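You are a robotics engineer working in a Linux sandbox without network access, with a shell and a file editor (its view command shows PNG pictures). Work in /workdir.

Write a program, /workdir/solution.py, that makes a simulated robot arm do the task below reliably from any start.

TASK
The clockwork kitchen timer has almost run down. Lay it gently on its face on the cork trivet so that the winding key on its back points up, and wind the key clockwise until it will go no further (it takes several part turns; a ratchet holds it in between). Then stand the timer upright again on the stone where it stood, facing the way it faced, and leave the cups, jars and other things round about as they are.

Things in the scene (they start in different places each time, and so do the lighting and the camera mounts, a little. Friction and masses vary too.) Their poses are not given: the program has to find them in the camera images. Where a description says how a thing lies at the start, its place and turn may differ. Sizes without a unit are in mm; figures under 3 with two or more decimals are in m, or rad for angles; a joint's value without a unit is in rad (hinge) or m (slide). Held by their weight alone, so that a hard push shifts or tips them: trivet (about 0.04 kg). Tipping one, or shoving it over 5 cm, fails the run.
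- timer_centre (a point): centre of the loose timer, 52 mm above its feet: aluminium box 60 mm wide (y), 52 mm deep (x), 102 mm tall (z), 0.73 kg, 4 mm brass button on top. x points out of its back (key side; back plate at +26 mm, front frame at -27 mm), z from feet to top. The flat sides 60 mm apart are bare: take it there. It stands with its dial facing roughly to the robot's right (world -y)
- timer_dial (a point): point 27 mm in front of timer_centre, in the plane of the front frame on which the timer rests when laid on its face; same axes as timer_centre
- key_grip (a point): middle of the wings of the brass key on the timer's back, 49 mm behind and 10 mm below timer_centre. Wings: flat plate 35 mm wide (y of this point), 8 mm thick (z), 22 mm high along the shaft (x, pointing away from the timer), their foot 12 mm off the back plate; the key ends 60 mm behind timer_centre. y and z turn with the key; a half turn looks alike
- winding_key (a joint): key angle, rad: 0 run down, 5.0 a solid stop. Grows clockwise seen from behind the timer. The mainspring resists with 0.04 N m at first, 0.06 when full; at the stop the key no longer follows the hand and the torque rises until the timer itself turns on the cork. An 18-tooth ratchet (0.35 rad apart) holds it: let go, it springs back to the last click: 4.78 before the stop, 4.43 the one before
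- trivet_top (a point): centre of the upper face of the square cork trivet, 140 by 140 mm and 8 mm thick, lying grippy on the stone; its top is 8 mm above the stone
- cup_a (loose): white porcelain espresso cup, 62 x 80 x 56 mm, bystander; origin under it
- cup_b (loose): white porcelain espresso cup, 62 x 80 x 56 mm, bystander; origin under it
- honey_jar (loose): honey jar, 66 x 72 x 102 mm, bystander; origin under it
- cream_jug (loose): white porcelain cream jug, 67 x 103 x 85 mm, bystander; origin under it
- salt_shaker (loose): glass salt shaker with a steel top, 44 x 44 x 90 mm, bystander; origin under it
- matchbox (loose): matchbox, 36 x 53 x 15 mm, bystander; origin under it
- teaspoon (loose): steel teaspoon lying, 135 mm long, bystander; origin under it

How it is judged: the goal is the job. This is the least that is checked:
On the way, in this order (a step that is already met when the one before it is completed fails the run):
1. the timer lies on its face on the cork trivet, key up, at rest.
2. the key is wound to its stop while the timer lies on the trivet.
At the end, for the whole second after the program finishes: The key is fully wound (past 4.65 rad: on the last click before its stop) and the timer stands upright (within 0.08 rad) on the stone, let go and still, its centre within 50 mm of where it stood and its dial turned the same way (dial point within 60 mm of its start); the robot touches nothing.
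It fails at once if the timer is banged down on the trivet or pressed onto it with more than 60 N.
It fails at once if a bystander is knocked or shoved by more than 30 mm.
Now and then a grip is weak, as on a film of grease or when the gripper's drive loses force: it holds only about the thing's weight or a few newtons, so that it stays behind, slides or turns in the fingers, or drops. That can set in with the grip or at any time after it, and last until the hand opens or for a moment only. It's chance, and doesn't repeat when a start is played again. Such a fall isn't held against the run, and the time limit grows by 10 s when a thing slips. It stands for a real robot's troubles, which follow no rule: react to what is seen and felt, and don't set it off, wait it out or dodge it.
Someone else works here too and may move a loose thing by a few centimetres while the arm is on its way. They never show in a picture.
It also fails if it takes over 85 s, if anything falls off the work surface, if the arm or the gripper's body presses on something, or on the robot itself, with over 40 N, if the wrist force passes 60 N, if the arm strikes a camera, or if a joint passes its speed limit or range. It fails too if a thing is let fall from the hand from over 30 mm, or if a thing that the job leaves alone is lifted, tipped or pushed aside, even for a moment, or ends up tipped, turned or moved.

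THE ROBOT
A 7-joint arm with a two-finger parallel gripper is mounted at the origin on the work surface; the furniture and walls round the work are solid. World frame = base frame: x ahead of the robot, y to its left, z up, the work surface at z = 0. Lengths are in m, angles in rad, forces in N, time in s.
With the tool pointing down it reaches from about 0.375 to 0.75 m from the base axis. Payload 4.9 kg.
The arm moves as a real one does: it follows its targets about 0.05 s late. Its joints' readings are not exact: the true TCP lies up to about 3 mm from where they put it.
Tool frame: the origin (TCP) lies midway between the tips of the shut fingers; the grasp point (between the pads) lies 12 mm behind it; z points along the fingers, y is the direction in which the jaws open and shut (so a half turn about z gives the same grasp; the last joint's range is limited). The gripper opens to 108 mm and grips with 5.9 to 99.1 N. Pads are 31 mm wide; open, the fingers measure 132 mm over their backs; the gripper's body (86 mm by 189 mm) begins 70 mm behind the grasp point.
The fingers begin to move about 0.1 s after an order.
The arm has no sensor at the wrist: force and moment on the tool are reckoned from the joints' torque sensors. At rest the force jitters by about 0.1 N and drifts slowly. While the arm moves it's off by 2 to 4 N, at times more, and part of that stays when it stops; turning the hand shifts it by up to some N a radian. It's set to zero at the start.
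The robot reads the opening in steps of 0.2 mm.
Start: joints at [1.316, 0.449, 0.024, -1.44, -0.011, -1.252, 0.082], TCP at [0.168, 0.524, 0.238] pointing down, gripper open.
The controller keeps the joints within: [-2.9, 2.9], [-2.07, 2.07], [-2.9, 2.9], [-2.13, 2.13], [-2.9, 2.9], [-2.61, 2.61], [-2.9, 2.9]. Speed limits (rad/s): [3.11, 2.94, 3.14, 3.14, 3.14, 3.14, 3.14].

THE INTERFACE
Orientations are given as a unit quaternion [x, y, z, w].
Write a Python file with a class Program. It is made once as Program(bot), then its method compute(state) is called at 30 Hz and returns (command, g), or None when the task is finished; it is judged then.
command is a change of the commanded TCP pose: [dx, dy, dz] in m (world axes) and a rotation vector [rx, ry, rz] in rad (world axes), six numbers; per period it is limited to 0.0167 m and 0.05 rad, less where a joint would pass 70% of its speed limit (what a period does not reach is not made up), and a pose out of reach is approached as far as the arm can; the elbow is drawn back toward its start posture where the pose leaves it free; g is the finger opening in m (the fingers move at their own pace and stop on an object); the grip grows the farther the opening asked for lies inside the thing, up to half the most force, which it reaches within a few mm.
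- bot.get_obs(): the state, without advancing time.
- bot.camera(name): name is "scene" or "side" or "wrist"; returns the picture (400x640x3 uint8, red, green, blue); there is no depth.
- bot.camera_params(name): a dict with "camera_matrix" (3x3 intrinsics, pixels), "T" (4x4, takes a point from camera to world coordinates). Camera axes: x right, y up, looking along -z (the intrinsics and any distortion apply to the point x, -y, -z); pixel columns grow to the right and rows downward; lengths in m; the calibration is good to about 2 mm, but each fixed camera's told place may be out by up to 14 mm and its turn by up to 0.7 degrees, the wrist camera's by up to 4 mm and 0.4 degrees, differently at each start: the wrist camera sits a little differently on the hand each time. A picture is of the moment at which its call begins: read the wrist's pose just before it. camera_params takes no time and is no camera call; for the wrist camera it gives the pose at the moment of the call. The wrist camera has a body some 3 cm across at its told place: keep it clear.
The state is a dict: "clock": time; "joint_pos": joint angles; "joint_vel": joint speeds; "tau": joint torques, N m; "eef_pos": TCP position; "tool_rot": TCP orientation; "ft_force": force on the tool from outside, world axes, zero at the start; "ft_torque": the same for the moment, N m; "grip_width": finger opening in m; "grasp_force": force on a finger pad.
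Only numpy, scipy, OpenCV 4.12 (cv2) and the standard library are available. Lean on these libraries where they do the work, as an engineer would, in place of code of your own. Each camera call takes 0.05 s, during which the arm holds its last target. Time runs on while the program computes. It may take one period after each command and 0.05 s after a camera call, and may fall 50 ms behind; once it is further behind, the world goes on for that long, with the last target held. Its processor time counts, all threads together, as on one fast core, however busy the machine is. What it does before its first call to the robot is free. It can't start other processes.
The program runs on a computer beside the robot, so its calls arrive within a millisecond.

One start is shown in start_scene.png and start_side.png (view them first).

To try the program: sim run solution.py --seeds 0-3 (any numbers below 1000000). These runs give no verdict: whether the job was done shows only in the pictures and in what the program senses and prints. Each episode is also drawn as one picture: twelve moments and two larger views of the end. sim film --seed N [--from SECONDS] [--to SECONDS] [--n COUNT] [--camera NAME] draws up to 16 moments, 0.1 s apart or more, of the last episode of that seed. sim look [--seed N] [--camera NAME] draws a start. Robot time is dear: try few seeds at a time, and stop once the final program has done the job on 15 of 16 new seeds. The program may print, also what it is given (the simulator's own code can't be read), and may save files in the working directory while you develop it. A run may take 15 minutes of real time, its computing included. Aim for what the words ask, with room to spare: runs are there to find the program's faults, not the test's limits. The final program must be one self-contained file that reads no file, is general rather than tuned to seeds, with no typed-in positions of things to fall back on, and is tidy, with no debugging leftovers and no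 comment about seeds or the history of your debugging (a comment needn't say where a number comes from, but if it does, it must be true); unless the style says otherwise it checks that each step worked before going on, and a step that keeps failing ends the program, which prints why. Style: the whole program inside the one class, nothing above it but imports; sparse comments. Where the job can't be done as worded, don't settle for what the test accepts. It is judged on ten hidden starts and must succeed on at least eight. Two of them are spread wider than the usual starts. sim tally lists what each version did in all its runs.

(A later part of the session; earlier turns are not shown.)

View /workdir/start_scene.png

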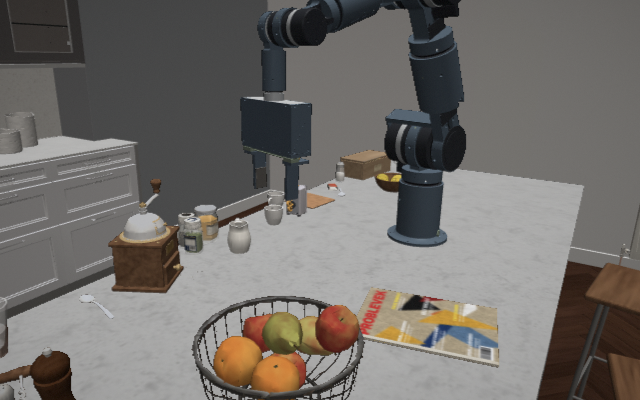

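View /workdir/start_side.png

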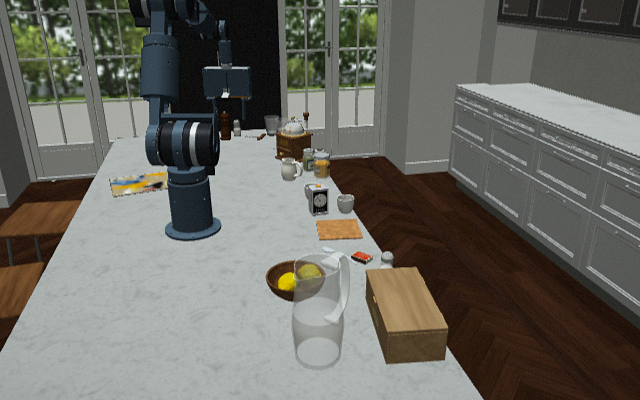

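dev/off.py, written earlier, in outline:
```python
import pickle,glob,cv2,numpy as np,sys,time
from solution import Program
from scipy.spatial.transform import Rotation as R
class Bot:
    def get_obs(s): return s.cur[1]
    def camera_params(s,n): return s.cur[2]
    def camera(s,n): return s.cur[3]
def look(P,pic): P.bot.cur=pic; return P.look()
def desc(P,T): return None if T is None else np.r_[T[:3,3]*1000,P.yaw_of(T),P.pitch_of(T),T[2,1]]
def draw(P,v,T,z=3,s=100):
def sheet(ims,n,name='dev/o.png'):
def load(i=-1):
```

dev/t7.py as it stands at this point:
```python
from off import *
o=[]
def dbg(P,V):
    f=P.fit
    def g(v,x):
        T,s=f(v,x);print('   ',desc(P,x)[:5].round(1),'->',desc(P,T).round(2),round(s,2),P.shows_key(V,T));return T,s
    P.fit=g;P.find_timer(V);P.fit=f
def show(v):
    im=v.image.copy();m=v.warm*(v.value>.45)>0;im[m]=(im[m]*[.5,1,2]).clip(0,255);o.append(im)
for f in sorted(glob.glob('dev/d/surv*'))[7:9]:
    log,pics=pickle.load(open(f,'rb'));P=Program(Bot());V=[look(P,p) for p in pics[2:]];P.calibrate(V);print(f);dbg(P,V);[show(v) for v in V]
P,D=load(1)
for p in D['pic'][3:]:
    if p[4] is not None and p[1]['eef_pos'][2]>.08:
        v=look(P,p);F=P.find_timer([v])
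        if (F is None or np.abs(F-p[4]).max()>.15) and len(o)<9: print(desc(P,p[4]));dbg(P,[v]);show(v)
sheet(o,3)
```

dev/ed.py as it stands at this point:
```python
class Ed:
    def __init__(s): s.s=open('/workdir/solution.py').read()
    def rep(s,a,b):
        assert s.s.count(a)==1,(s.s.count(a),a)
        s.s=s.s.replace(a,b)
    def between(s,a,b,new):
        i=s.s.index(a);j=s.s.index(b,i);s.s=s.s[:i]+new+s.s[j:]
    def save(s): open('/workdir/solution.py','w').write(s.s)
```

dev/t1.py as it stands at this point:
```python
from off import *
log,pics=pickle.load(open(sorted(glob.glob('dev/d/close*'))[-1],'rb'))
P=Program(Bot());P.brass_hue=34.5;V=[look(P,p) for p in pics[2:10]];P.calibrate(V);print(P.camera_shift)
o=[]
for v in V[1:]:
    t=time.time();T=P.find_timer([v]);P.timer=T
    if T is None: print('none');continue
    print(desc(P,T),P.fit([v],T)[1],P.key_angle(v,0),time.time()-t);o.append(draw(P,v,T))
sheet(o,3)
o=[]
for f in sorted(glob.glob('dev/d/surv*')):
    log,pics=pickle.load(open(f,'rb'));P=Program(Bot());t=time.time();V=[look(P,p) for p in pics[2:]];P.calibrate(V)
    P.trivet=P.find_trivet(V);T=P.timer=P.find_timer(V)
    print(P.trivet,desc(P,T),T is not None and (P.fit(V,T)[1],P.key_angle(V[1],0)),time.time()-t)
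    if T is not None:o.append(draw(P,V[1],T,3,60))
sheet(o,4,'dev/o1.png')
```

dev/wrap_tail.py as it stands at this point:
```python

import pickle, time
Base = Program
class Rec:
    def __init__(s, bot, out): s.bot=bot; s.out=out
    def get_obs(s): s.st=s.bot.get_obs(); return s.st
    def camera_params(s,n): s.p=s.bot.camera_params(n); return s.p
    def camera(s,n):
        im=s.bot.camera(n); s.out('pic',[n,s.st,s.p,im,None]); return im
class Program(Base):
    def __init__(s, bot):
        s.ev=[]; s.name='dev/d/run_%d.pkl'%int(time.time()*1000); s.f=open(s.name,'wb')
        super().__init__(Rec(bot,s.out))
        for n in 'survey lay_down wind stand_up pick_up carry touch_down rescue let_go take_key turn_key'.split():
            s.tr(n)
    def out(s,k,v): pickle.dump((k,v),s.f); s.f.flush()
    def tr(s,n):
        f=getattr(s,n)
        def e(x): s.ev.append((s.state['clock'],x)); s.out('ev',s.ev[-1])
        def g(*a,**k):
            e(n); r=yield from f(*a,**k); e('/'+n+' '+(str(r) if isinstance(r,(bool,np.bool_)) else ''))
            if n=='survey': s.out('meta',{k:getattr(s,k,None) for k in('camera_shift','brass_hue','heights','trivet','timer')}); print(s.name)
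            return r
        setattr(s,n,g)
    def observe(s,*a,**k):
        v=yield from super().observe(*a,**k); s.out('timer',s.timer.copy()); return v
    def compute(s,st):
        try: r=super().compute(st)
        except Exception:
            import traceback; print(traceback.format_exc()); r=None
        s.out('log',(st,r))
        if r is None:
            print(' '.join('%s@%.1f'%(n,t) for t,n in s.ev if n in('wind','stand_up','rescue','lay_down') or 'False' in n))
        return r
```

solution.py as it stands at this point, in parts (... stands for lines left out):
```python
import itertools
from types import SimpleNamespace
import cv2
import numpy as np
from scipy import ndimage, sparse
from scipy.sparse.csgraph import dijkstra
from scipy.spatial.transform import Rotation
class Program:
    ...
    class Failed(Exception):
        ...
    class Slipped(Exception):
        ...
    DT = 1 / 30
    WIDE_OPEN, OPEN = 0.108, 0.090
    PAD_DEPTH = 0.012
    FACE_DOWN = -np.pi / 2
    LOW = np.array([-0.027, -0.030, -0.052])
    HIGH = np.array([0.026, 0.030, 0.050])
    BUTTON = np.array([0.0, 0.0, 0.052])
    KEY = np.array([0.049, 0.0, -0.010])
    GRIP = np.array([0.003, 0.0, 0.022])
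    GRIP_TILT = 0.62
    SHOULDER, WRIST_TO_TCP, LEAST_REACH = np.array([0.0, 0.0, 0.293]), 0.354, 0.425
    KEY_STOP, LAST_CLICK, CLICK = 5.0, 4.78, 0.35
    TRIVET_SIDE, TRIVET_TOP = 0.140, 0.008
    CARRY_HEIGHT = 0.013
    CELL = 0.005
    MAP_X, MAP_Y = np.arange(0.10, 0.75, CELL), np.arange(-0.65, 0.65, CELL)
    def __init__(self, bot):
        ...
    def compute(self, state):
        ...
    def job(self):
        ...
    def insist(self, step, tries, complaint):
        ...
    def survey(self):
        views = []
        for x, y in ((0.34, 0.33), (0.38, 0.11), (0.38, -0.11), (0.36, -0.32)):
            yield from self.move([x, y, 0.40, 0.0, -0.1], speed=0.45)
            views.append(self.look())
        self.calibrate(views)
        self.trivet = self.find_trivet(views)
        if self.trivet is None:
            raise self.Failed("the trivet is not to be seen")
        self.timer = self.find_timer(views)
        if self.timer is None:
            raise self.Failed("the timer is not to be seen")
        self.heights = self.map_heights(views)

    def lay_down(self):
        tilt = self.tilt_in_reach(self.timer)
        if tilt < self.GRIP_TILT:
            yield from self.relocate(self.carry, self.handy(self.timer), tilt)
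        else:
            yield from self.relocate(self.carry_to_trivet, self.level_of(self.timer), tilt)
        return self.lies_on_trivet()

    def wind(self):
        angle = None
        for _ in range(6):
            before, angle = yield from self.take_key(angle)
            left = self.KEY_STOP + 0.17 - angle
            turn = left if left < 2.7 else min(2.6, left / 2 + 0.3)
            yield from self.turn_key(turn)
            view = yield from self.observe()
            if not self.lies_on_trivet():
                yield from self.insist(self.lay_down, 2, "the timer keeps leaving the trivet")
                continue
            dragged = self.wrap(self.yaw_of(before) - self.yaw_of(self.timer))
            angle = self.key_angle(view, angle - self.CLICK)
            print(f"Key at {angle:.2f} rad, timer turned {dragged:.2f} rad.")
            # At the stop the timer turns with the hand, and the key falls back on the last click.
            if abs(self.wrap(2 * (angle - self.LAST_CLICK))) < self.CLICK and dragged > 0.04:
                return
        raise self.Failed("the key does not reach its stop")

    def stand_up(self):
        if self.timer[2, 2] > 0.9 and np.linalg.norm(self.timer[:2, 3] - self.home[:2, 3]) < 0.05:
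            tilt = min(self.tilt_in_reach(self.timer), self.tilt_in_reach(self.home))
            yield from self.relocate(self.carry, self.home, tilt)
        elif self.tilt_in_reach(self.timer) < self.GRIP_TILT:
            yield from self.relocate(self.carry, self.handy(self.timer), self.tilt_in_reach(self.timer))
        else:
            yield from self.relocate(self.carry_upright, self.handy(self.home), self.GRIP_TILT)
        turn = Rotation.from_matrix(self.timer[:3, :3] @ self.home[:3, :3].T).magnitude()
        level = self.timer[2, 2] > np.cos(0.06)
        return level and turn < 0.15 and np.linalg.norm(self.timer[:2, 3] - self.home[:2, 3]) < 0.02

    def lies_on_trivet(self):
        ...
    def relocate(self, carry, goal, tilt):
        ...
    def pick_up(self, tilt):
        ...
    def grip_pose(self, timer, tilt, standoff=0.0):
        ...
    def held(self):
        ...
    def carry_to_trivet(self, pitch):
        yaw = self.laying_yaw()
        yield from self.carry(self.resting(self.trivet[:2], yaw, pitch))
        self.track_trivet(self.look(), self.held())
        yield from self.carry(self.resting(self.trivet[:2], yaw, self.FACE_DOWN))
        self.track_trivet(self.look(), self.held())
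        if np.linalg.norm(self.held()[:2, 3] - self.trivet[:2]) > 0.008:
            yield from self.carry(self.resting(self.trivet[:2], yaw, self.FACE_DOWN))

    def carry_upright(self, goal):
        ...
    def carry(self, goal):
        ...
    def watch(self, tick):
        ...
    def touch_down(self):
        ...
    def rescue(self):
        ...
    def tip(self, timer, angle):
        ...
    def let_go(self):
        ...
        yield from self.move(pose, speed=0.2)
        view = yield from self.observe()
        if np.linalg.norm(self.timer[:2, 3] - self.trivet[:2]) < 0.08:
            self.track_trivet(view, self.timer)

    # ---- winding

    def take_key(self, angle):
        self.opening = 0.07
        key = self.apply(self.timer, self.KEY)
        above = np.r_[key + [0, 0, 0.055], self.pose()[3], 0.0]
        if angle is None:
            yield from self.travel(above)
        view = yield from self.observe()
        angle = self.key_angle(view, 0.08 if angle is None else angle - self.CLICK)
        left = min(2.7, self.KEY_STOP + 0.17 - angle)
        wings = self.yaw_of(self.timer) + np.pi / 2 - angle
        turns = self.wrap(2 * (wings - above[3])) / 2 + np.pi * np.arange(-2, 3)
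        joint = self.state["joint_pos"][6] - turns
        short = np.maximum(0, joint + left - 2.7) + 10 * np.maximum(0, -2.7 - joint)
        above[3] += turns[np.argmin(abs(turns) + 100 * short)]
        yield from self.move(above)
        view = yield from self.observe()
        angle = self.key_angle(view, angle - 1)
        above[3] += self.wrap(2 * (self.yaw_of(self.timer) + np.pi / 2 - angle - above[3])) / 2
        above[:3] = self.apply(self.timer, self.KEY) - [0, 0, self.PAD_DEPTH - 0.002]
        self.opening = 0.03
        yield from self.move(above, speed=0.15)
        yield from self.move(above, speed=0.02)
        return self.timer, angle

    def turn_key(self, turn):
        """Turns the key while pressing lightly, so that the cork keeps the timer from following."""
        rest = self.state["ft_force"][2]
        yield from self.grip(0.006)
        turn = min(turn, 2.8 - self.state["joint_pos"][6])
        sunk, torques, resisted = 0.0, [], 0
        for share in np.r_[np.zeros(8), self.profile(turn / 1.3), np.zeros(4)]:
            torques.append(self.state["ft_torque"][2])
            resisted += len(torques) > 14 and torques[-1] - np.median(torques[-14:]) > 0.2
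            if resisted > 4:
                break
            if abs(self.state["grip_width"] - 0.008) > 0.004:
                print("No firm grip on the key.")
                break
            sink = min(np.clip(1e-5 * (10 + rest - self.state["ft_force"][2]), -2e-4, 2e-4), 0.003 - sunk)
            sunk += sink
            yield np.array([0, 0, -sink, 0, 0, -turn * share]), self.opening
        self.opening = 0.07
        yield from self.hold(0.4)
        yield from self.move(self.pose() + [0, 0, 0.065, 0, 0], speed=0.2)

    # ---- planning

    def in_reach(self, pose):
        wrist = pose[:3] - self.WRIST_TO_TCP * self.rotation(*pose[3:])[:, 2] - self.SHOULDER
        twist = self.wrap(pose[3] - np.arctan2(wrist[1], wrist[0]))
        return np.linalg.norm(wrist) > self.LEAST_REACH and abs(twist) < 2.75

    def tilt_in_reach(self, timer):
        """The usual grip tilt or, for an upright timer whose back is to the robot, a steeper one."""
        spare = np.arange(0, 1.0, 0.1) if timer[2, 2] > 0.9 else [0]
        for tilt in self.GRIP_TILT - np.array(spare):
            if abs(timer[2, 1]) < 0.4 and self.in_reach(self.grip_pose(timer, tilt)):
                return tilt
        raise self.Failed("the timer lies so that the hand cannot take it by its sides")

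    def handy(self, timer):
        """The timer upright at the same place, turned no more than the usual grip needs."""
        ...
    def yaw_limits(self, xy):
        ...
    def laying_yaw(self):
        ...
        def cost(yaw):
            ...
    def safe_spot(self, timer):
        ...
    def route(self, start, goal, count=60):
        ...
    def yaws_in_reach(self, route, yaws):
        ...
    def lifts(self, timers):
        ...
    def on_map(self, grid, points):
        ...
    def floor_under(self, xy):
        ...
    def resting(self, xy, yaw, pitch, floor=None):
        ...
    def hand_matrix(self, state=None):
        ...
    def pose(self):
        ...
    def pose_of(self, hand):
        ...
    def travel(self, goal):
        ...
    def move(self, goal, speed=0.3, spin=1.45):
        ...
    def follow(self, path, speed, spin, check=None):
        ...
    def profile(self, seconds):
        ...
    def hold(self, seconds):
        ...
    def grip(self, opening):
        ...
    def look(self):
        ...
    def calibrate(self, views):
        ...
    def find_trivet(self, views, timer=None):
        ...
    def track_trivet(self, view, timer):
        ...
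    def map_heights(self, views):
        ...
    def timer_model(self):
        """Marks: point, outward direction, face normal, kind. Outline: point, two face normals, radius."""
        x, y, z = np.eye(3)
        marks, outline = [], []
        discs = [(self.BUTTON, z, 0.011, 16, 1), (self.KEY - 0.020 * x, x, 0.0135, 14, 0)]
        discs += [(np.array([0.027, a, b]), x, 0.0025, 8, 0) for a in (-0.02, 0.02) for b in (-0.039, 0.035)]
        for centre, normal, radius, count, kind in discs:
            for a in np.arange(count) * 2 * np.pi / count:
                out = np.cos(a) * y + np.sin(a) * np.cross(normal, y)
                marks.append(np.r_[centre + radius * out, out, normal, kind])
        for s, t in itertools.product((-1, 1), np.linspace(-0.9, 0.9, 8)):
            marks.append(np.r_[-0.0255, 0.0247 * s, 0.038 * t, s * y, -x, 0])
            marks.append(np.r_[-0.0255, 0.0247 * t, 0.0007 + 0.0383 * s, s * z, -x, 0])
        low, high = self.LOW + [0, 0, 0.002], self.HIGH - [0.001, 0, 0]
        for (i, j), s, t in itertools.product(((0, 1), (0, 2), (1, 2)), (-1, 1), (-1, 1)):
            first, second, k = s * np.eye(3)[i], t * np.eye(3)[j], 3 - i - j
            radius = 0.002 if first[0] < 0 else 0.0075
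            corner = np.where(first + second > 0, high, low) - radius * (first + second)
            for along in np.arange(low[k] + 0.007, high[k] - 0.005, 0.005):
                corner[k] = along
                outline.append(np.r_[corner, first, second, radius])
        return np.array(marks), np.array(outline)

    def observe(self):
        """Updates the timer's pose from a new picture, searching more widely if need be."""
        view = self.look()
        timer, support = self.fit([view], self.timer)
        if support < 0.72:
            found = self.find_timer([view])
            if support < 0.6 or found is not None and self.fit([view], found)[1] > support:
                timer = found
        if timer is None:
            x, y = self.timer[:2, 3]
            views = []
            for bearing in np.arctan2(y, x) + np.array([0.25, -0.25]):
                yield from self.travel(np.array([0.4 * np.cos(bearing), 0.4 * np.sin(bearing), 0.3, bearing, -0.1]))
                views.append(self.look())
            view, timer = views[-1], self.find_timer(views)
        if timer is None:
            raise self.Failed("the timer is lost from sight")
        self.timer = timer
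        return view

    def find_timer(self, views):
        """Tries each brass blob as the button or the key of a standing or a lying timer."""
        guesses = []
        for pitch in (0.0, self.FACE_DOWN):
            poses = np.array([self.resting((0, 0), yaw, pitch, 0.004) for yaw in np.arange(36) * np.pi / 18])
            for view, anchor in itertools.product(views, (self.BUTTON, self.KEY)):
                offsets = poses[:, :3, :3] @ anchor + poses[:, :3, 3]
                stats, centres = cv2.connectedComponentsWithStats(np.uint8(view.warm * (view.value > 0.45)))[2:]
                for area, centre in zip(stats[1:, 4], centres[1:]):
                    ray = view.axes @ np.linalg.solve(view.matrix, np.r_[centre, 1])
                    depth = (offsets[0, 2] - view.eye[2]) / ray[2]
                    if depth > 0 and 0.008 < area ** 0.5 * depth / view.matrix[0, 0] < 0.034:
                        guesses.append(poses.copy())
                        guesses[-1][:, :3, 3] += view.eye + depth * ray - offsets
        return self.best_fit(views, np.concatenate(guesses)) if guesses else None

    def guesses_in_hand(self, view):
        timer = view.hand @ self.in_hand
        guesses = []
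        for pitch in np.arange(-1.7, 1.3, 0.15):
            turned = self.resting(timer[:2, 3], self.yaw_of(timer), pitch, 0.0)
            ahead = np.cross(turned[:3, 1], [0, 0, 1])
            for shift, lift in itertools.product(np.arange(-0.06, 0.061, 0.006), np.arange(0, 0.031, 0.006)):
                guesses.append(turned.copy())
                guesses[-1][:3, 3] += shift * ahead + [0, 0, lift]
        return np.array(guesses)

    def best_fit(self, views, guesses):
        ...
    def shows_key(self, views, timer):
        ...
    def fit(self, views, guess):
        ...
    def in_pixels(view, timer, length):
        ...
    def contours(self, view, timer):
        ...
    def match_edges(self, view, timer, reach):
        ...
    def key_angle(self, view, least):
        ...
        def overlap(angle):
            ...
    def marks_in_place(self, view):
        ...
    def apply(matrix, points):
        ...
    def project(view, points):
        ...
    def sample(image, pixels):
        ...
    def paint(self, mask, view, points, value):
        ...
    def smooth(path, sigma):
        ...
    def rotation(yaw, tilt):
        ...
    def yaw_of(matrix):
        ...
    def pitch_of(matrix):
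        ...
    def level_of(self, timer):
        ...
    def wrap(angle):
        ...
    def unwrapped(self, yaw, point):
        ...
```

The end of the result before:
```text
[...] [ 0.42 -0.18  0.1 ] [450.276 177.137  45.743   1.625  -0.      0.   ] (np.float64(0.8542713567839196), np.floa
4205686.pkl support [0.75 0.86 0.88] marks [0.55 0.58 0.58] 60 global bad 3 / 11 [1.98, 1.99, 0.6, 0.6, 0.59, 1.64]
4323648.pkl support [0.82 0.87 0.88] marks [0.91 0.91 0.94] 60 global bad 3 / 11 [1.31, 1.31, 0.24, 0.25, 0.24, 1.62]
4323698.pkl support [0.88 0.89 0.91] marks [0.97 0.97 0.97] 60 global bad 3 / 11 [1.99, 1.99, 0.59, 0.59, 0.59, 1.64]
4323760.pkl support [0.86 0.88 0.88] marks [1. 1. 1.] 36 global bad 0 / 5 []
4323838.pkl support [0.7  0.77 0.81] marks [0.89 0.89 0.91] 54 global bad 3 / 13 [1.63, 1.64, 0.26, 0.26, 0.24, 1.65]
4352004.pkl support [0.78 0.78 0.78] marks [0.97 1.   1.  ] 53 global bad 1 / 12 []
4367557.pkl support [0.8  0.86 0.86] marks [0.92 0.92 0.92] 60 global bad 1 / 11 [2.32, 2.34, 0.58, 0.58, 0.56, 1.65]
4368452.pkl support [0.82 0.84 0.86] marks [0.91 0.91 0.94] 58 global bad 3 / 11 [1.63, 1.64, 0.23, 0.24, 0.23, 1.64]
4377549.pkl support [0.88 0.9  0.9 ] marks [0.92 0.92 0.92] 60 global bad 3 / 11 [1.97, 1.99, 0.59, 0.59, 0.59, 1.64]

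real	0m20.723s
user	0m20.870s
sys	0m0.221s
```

```bash
cd /workdir; cat > dev/t7.py <<'E'
from off import *
o=[]
for i in (1,4,5):
  P,D=load(i)
  for p in D['pic'][3:]:
    if p[4] is not None and p[1]['eef_pos'][2]>.08:
        v=look(P,p);F=P.find_timer([v]);T=P.fit([v],p[4])[0]
        if (F is None or np.abs(F-T).max()>.15 or np.abs(F-T)[:3,3].max()>.006):
            print(p[1]['clock'],desc(P,T),desc(P,F),F is not None and P.fit([v],F)[1]);o.append(draw(P,v,T if F is None else F,2,120))
sheet(o,4)
E
python3 dev/t7.py
```

View /workdir/dev/o.png

```text
22.4667 [ 415.147 -186.498   34.661    1.655   -1.571    0.   ] None False
22.5167 [ 415.289 -186.484   35.012    1.653   -1.571    0.   ] None False
22.9667 [ 415.289 -186.268   35.264    1.652   -1.571    0.   ] None False
22.9083 [ 414.011 -102.639   31.969    1.645   -1.571   -0.   ] None False
22.9583 [ 413.988 -102.637   31.956    1.645   -1.571   -0.   ] None False
23.6083 [ 413.852 -102.767   31.78     1.645   -1.571   -0.   ] None False
20.7 [ 412.47  -174.462   56.437    1.112   -0.       0.   ] [ 410.263 -177.339   57.072   -2.069   -0.061   -0.01 ] 0.7948717948717948
```

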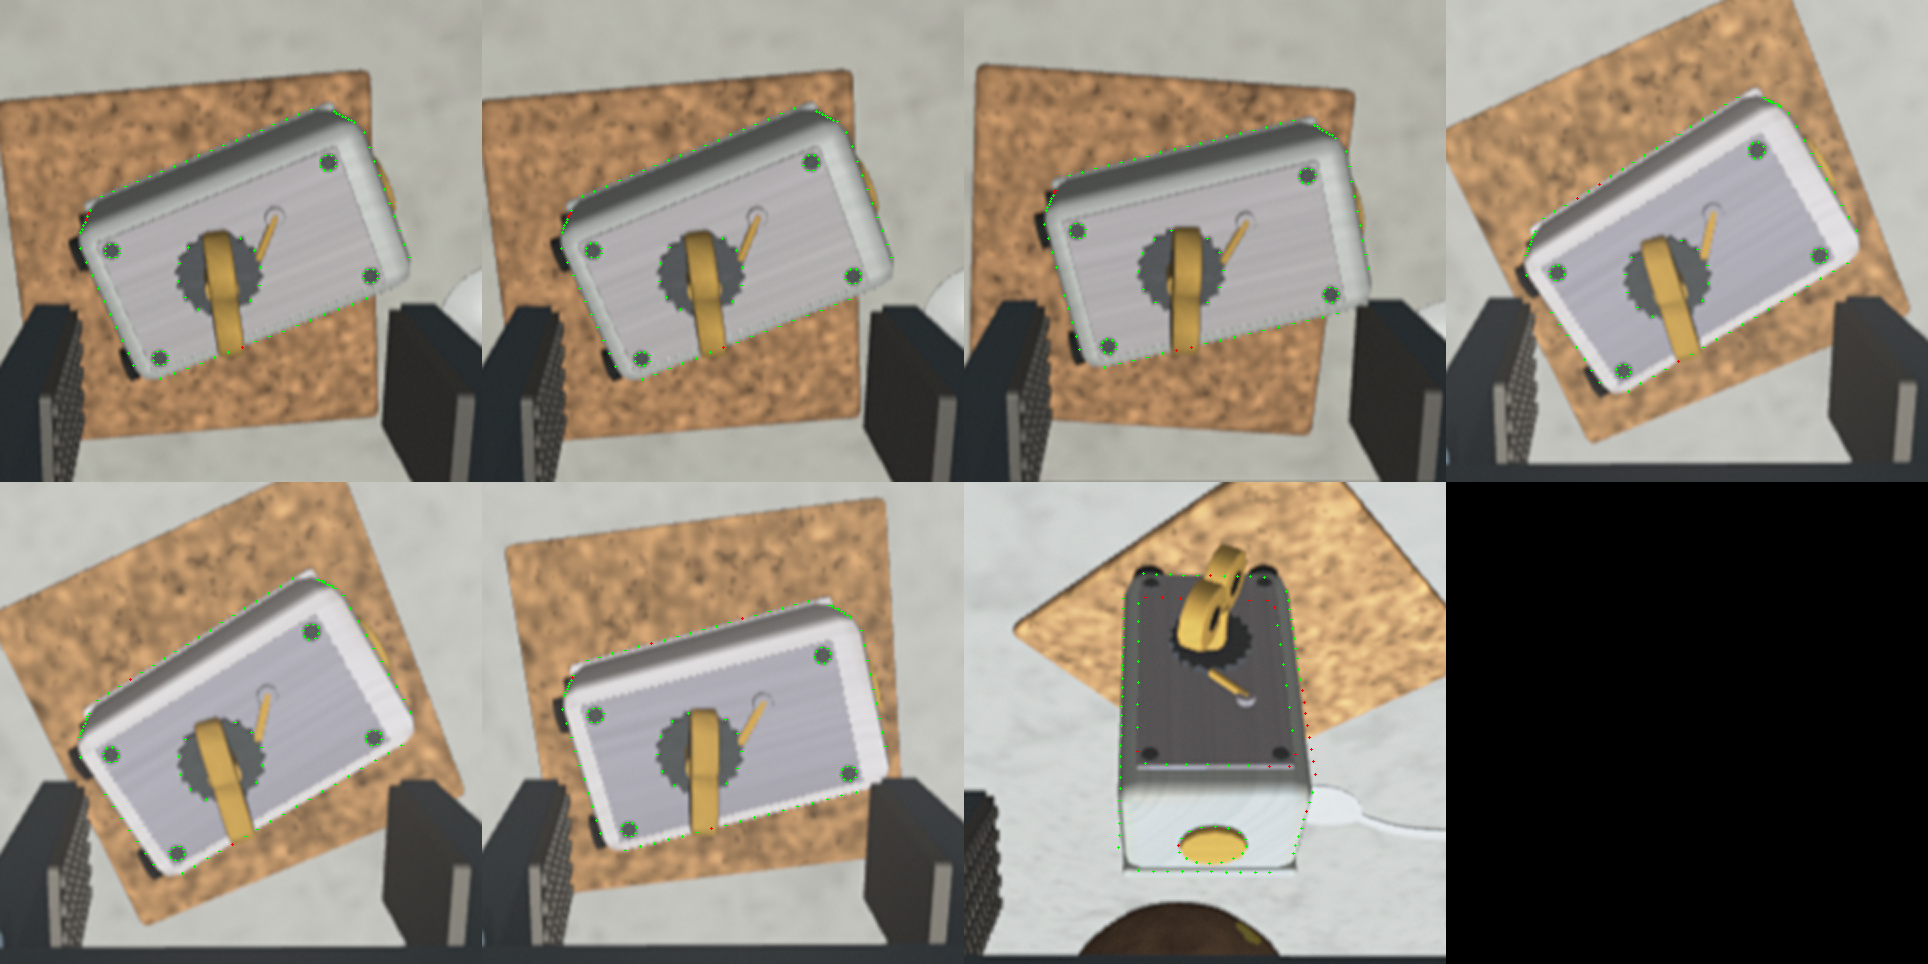

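```bash
cd /workdir; python3 - <<'E'
import sys;sys.path.insert(0,'dev')
from ed import Ed
e=Ed();rep=e.rep
rep("        for s, t in itertools.product((-1, 1), np.linspace(-0.9, 0.9, 8)):\n","""        for a in np.r_[np.linspace(0.5, 2.64, 12), np.linspace(3.64, 5.78, 12)]:
            out = np.cos(a) * y + np.sin(a) * z
            marks.append(np.r_[[-0.026, 0, 0.007] + 0.0245 * out, -out, -x, 0])
        for s, t in itertools.product((-1, 1), np.linspace(-0.9, 0.9, 8)):
""")
rep("""            found = self.find_timer([view])
            if support < 0.6 or found is not None and self.fit([view], found)[1] > support:
""","""            found = self.find_timer([view], self.guesses_near(self.timer))
            if support < 0.6 or found is not None and self.fit([view], found)[1] > support + 0.1:
""")
rep("self.find_timer(views)\n        if timer is None","self.find_timer(views, self.guesses_near(self.timer))\n        if timer is None")
rep("def find_timer(self, views):","def find_timer(self, views, more=()):")
rep("        guesses = []\n        for pitch in (0.0,","        guesses = list(more)\n        for pitch in (0.0,")
rep("""                        guesses.append(poses.copy())
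                        guesses[-1][:, :3, 3] += view.eye + depth * ray - offsets
        return self.best_fit(views, np.concatenate(guesses)) if guesses else None
""","""                        moved = poses.copy()
                        moved[:, :3, 3] += view.eye + depth * ray - offsets
                        guesses.extend(moved)
        return self.best_fit(views, np.array(guesses)) if guesses else None

    def guesses_near(self, timer):
        steps = np.arange(-3, 4)
        return [self.resting(timer[:2, 3] + 0.008 * np.array([i, j]), self.yaw_of(timer) + 0.18 * k, self.level_of(timer))
                for i, j, k in itertools.product(steps, steps, steps)]
""")
e.save()
s=open('dev/wrap_tail.py').read()
s=s.replace("""        try: r=super().compute(st)
""","""        real=st
        if s.act and st['grip_width']<0.064: st=dict(st,grasp_force=49.5)
        try: r=super().compute(st)
""").replace("""        s.out('log',(st,r))
""","""        st=real
        if r is not None and FAKE:
            closed=r[1]<=0.0501 and r[1]>0.04 if FAKE[3]=='t' else r[1]<0.007
            if closed and not s.closed: s.n+=1; s.t0=st['clock']; s.w=None
            s.closed=closed
            if closed and s.w is None and st['grasp_force']>40: s.w=st['grip_width']; s.t0=st['clock']; s.gg=s.w
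            s.act=closed and s.w is not None and s.n==FAKE[0] and FAKE[1]<=st['clock']-s.t0<FAKE[1]+FAKE[2]
            if s.act: r=(r[0],s.w+FAKE[4])
        s.out('log',(st,r))
""").replace("        s.ev=[];","        s.act=s.closed=False; s.n=0; s.ev=[];").replace("'survey lay_down","'tip survey lay_down")
open('dev/wrap_tail.py','w').write(s)
E
cat > dev/go.sh <<'E'
cd /workdir; N=dev/wrapped$3.py; (cat solution.py; echo "FAKE=${2:-None}"; cat dev/wrap_tail.py) > $N; sim run $N --seeds $1 | grep -v ' run$'
E
python3 dev/t1.py | cut -c1-110 | head -12; bash dev/go.sh 1,5,9,10
```

```text
[ 0.001 -0.002  0.   ]
[451.723 130.913  49.883   1.549  -0.      0.   ] 0.86 1.6990429447852762 0.25642919540405273
[450.638 131.614  50.75    1.547  -0.      0.   ] 0.946969696969697 1.9587720986169572 0.2807176113128662
[451.267 131.083  50.932   1.548   0.      0.   ] 0.9230769230769231 1.9664764910066266 0.17160964012145996
[450.502 132.019  50.963   1.551   0.      0.   ] 0.946969696969697 1.948776989166978 0.27585411071777344
[451.244 131.301  47.519   1.537  -0.     -0.   ] 0.875 1.0842489626556018 0.2589240074157715
[454.332 128.5    51.699   1.547   0.     -0.   ] 0.9444444444444444 1.5457401668653157 0.24366068840026855
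[454.261 130.057  49.596   1.547   0.     -0.   ] 0.8472222222222222 1.885476671683509 0.24177861213684082
[ 0.46  -0.215  0.3  ] [453.054 134.697  51.516   1.552  -0.      0.   ] (np.float64(0.9051724137931034), np.f
[ 0.46  -0.095  1.3  ] [391.1   301.045  52.394   2.041   0.     -0.   ] (np.float64(0.9379310344827586), np.f
[ 0.475 -0.23   0.1  ] [487.57  140.954  50.753   1.59    0.     -0.   ] (np.float64(0.948), np.float64(1.5610
[ 0.415 -0.185  1.3  ] [476.216  96.511  56.415   1.808  -0.      0.   ] (np.float64(0.932), np.float64(1.4797
seed 1: ran (44.27 s, 0.47 s of it while the program computed)
  peaks (forces smoothed over 0.04 s; joint_speed as a share of its limit): {'wrist_N': 13.87, 'joint_speed': 0.69}
  printed:
    dev/d/run_1799214726743.pkl
    Key at 3.41 rad, timer turned -0.00 rad.
    Key at 4.79 rad, timer turned 0.10 rad.
    The timer is wound and stands in its place.
    lay_down@4.0 wind@17.6 stand_up@29.2
seed 5: ran (46.6 s, 0.52 s of it while the program computed)
  peaks (forces smoothed over 0.04 s; joint_speed as a share of its limit): {'wrist_N': 16.68, 'joint_speed': 0.69}
  printed:
    dev/d/run_1799214726831.pkl
    Key at 3.40 rad, timer turned 0.00 rad.
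    Key at 4.78 rad, timer turned 0.08 rad.
    The timer is wound and stands in its place.
    lay_down@4.0 wind@18.6 stand_up@30.5
seed 9: ran (39.19 s, 0.53 s of it while the program computed)
  peaks (forces smoothed over 0.04 s; joint_speed as a share of its limit): {'wrist_N': 17.06, 'joint_speed': 0.69}; upsets: ['trivet was moved 22 mm at 11.3 s']
  printed:
    dev/d/run_1799214726748.pkl
    Key at 3.74 rad, timer turned -0.00 rad.
    Key at 4.41 rad, timer turned 0.12 rad.
    Key at 4.43 rad, timer turned 0.13 rad.
    Key at 4.78 rad, timer turned 0.13 rad.
    Giving up: the timer lies so that the hand cannot take it by its sides
    lay_down@4.0 wind@17.3 stand_up@37.8
seed 10: ran (51.26 s, 0.51 s of it while the program computed)
  peaks (forces smoothed over 0.04 s; joint_speed as a share of its limit): {'wrist_N': 18.24, 'joint_speed': 0.69}
  printed:
    dev/d/run_1799214726960.pkl
    Key at 3.40 rad, timer turned -0.00 rad.
    Key at 4.07 rad, timer turned 0.10 rad.
    Key at 4.80 rad, timer turned 0.11 rad.
    The timer is wound and stands in its place.
    lay_down@4.0 wind@18.1 stand_up@34.9
seed 1 drawn, picture: /workdir/pics/film_28_1.png
seed 5 drawn, picture: /workdir/pics/film_28_5.png
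seed 9 drawn, picture: /workdir/pics/film_28_9.png
seed 10 drawn, picture: /workdir/pics/film_28_10.png
```

```bash
cd /workdir; cat > dev/t8.py <<'E'
from off import *
rows=[]
for n,a,b in eval(sys.argv[1]):
    P,D=load(n);plot(D,a,b);rows.append(cv2.imread('dev/o.png')[:int(sys.argv[2])])
    for p in D['pic']:
        if p[4] is not None and a<p[1]['clock']<b: print(round(p[1]['clock'],1),desc(P,p[4]),(P.apply(p[4],P.KEY)*1000).round(1))
    for t,e in D['ev']:
        if e=='turn_key': s=[s for s,r in D['log'] if s['clock']>=t][0];print('grip',t,s['eef_pos']*1000)
cv2.imwrite('dev/o.png',np.vstack(rows))
E
python3 dev/t8.py "[('726748',19,38),('726960',19,35)]" 780
```

View /workdir/dev/o.png

```text
19.1 [ 386.421 -188.484   34.287    1.048   -1.571    0.   ] [ 391.4 -179.8   83.3]
24.0 [ 386.223 -190.11    33.766    1.048   -1.571    0.   ] [ 391.2 -181.4   82.8]
24.0 [ 386.265 -190.108   33.799    1.048   -1.571    0.   ] [ 391.3 -181.4   82.8]
24.5 [ 386.294 -190.035   33.932    1.049   -1.571    0.   ] [ 391.3 -181.4   82.9]
28.6 [ 386.692 -189.819   33.516    0.927   -1.571    0.   ] [ 392.7 -181.8   82.5]
28.7 [ 386.772 -190.041   33.679    0.931   -1.571   -0.   ] [ 392.7 -182.    82.7]
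29.6 [ 386.995 -190.511   35.091    0.927   -1.571   -0.   ] [ 393.  -182.5   84.1]
33.3 [ 387.614 -190.318   33.431    0.8     -1.571    0.   ] [ 394.6 -183.1   82.4]
33.3 [ 387.691 -190.542   33.496    0.801   -1.571   -0.   ] [ 394.6 -183.4   82.5]
34.2 [ 387.746 -191.164   35.128    0.797   -1.571   -0.   ] [ 394.7 -184.    84.1]
37.8 [ 388.721 -191.22    33.485    0.671   -1.571   -0.   ] [ 396.6 -185.    82.5]
grip 20.3583 [ 392.321 -179.878   74.303]
grip 25.5417 [ 391.881 -181.415   73.771]
grip 30.625 [ 393.829 -182.352   74.912]
grip 35.2083 [ 395.059 -184.041   74.795]
19.2 [414.585 -81.378  31.179   1.489  -1.571  -0.   ] [415.4 -71.4  80.2]
19.5 [414.546 -81.361  31.312   1.489  -1.571  -0.   ] [415.4 -71.4  80.3]
24.6 [414.427 -80.717  31.417   1.489  -1.571   0.   ] [415.2 -70.8  80.4]
24.6 [414.383 -80.684  31.323   1.489  -1.571   0.   ] [415.2 -70.7  80.3]
25.3 [414.2   -80.673  31.413   1.49   -1.571   0.   ] [415.  -70.7  80.4]
29.7 [415.539 -80.391  31.977   1.389  -1.571  -0.   ] [417.3 -70.6  81. ]
29.8 [415.601 -80.251  31.481   1.388  -1.571  -0.   ] [417.4 -70.4  80.5]
30.9 [414.505 -79.726  31.544   1.387  -1.571   0.   ] [416.3 -69.9  80.5]
34.9 [416.108 -79.759  30.849   1.282  -1.571  -0.   ] [419.  -70.2  79.8]
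grip 20.825 [416.527 -71.585  71.525]
grip 26.3417 [415.634 -70.24   71.205]
grip 32.0583 [416.93 -69.61  71.26]
```

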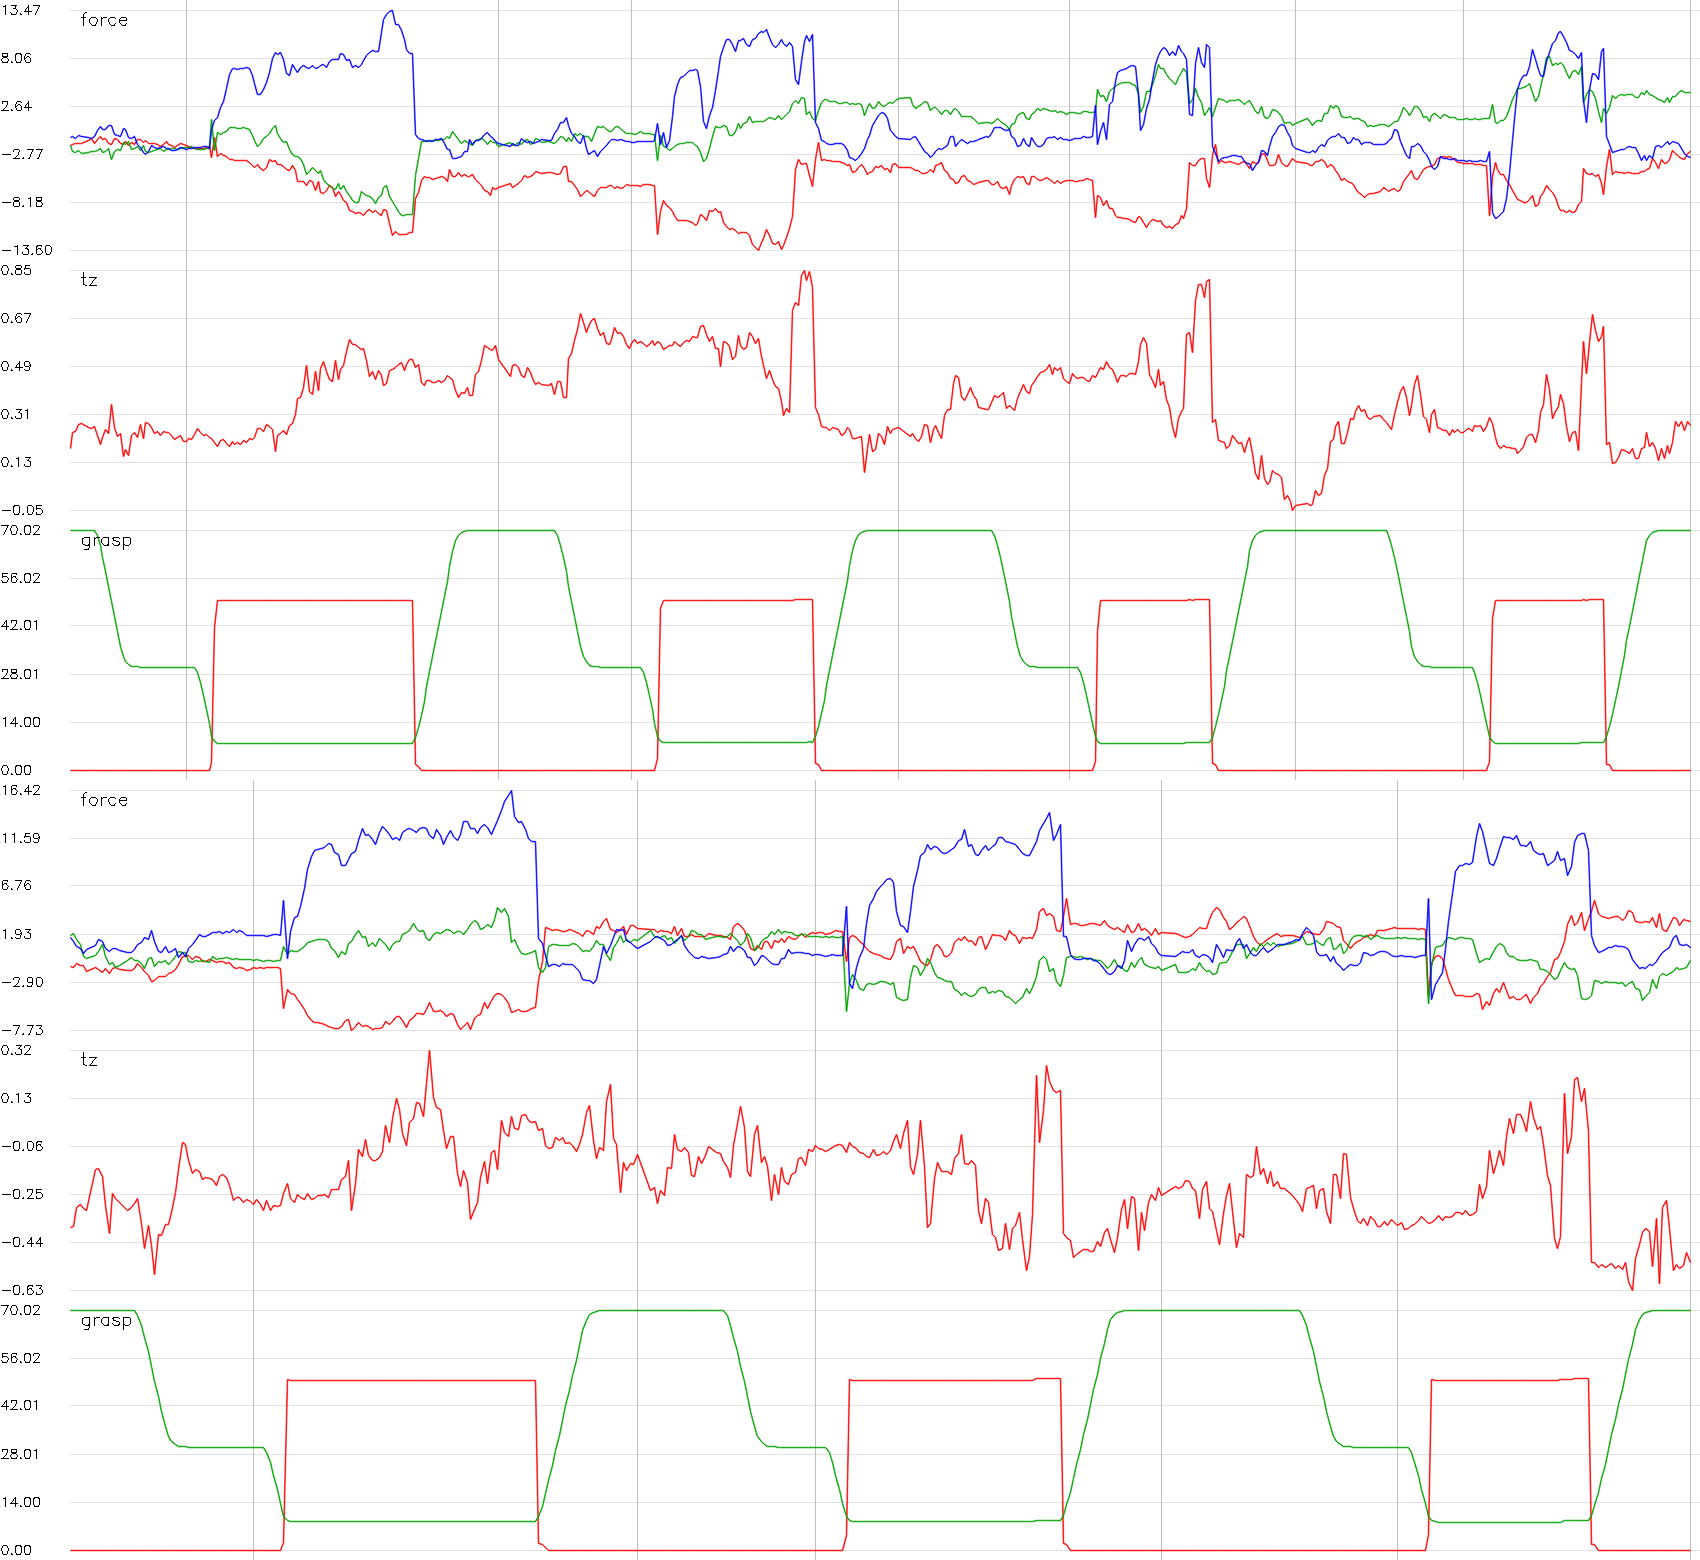

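```bash
cd /workdir; python3 - <<'E'
import sys;sys.path.insert(0,'dev')
from ed import Ed
e=Ed();rep=e.rep
e.between("    def turn_key(","            if abs(self.state[\"grip_width\"] - 0.008)",'''    def turn_key(self, angle):
        """One part turn, pressing lightly so that the cork keeps the timer from following."""
        rest = self.state["ft_force"][2]
        yield from self.grip(0.006)
        turn = min(self.stroke(angle), 2.8 - self.state["joint_pos"][6])
        # The key is eased back onto its click: let fly, it can jump the ratchet.
        reached = min(angle + turn, self.KEY_STOP)
        back = (reached - self.LAST_CLICK) % self.CLICK
        sunk = 0.0
        for step in np.r_[np.zeros(8), turn * self.profile(turn / 1.3), np.zeros(4), -back * self.profile(0.3), np.zeros(3)]:
''')
rep("0, 0, -turn * share]","0, 0, -step]")
rep("    def take_key(",'''    def stroke(self, angle):
        left = self.KEY_STOP + 0.15 - angle
        return left if left < 2.7 else min(2.6, left / 2 + 0.3)

    def take_key(''')
rep("""            left = self.KEY_STOP + 0.17 - angle
            turn = left if left < 2.7 else min(2.6, left / 2 + 0.3)
            yield from self.turn_key(turn)
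""","            yield from self.turn_key(angle)\n")
rep("        left = min(2.7, self.KEY_STOP + 0.17 - angle)\n","")
rep("joint + left - 2.7","joint + self.stroke(angle) - 2.7")
rep("""        tilt = self.tilt_in_reach(self.timer)
        if tilt < self.GRIP_TILT:
            yield from self.relocate(self.carry, self.handy(self.timer), tilt)
        else:
            yield from self.relocate(self.carry_to_trivet, self.level_of(self.timer), tilt)
""","""        tilt = self.tilt_in_reach(self.timer)
        if tilt < self.GRIP_TILT:
            yield from self.relocate(self.carry, self.handy(self.timer), tilt)
        else:
            yield from self.relocate(self.carry_to_trivet, self.level_of(self.timer), tilt)
""")
e.between("        if self.timer[2, 2] > 0.9 and np.linalg","        turn = Rotation.from_matrix(self.timer",'''        tilt = self.tilt_in_reach(self.timer)
        if self.level_of(self.timer) == 0 and np.linalg.norm(self.timer[:2, 3] - self.home[:2, 3]) < 0.05:
            yield from self.relocate(self.carry, self.home, min(tilt, self.tilt_in_reach(self.home)))
        elif tilt == self.GRIP_TILT:
            yield from self.relocate(self.carry_upright, self.handy(self.home), tilt)
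        else:
            yield from self.lay_down()
''')
e.between("    def tilt_in_reach(","            if abs(timer[2, 1])",'''    def tilt_in_reach(self, timer):
        """The usual grip tilt or, where the hand would lean too near the base, one with the hand steeper."""
        steeper = -0.1 if self.level_of(timer) == 0 else 0.1
        for tilt in self.GRIP_TILT + steeper * np.arange(11):
''')
rep("""        yaw = self.laying_yaw()
        yield from self.carry(self.resting(self.trivet[:2], yaw, pitch))
        self.track_trivet(self.look(), self.held())
""","""        yield from self.carry(self.resting(self.trivet[:2], self.laying_yaw(), pitch))
        self.track_trivet(self.look(), self.held())
        yaw = self.laying_yaw()
""")
e.save()
E
bash dev/go.sh 9-12
```

```text
seed 9: ran (45.63 s, 0.48 s of it while the program computed)
  peaks (forces smoothed over 0.04 s; joint_speed as a share of its limit): {'wrist_N': 15.52, 'joint_speed': 0.69}; upsets: ['trivet was moved 22 mm at 11.5 s']
  printed:
    dev/d/run_1799214827932.pkl
    Key at 3.73 rad, timer turned 0.00 rad.
    Key at 4.77 rad, timer turned 0.12 rad.
    The timer is wound and stands in its place.
    lay_down@4.0 wind@17.5 stand_up@30.2
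seed 10: ran (46.57 s, 0.47 s of it while the program computed)
  peaks (forces smoothed over 0.04 s; joint_speed as a share of its limit): {'wrist_N': 17.79, 'joint_speed': 0.69}
  printed:
    dev/d/run_1799214828079.pkl
    Key at 3.37 rad, timer turned -0.00 rad.
    Key at 4.77 rad, timer turned 0.09 rad.
    The timer is wound and stands in its place.
    lay_down@4.0 wind@18.0 stand_up@30.9
seed 11: ran (46.93 s, 0.46 s of it while the program computed)
  peaks (forces smoothed over 0.04 s; joint_speed as a share of its limit): {'wrist_N': 16.13, 'joint_speed': 0.69}
  printed:
    dev/d/run_1799214828086.pkl
    Key at 3.36 rad, timer turned 0.00 rad.
    Key at 4.77 rad, timer turned 0.10 rad.
    The timer is wound and stands in its place.
    lay_down@4.0 wind@17.9 stand_up@31.1
seed 12: ran (46.98 s, 0.43 s of it while the program computed)
  peaks (forces smoothed over 0.04 s; joint_speed as a share of its limit): {'wrist_N': 15.84, 'joint_speed': 0.69}
  printed:
    dev/d/run_1799214827936.pkl
    Key at 3.38 rad, timer turned -0.00 rad.
    Key at 4.76 rad, timer turned 0.13 rad.
    The timer is wound and stands in its place.
    lay_down@4.0 wind@18.3 stand_up@31.1
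seed 9 drawn, picture: /workdir/pics/film_32_9.png
seed 10 drawn, picture: /workdir/pics/film_32_10.png
seed 11 drawn, picture: /workdir/pics/film_32_11.png
seed 12 drawn, picture: /workdir/pics/film_32_12.png
```

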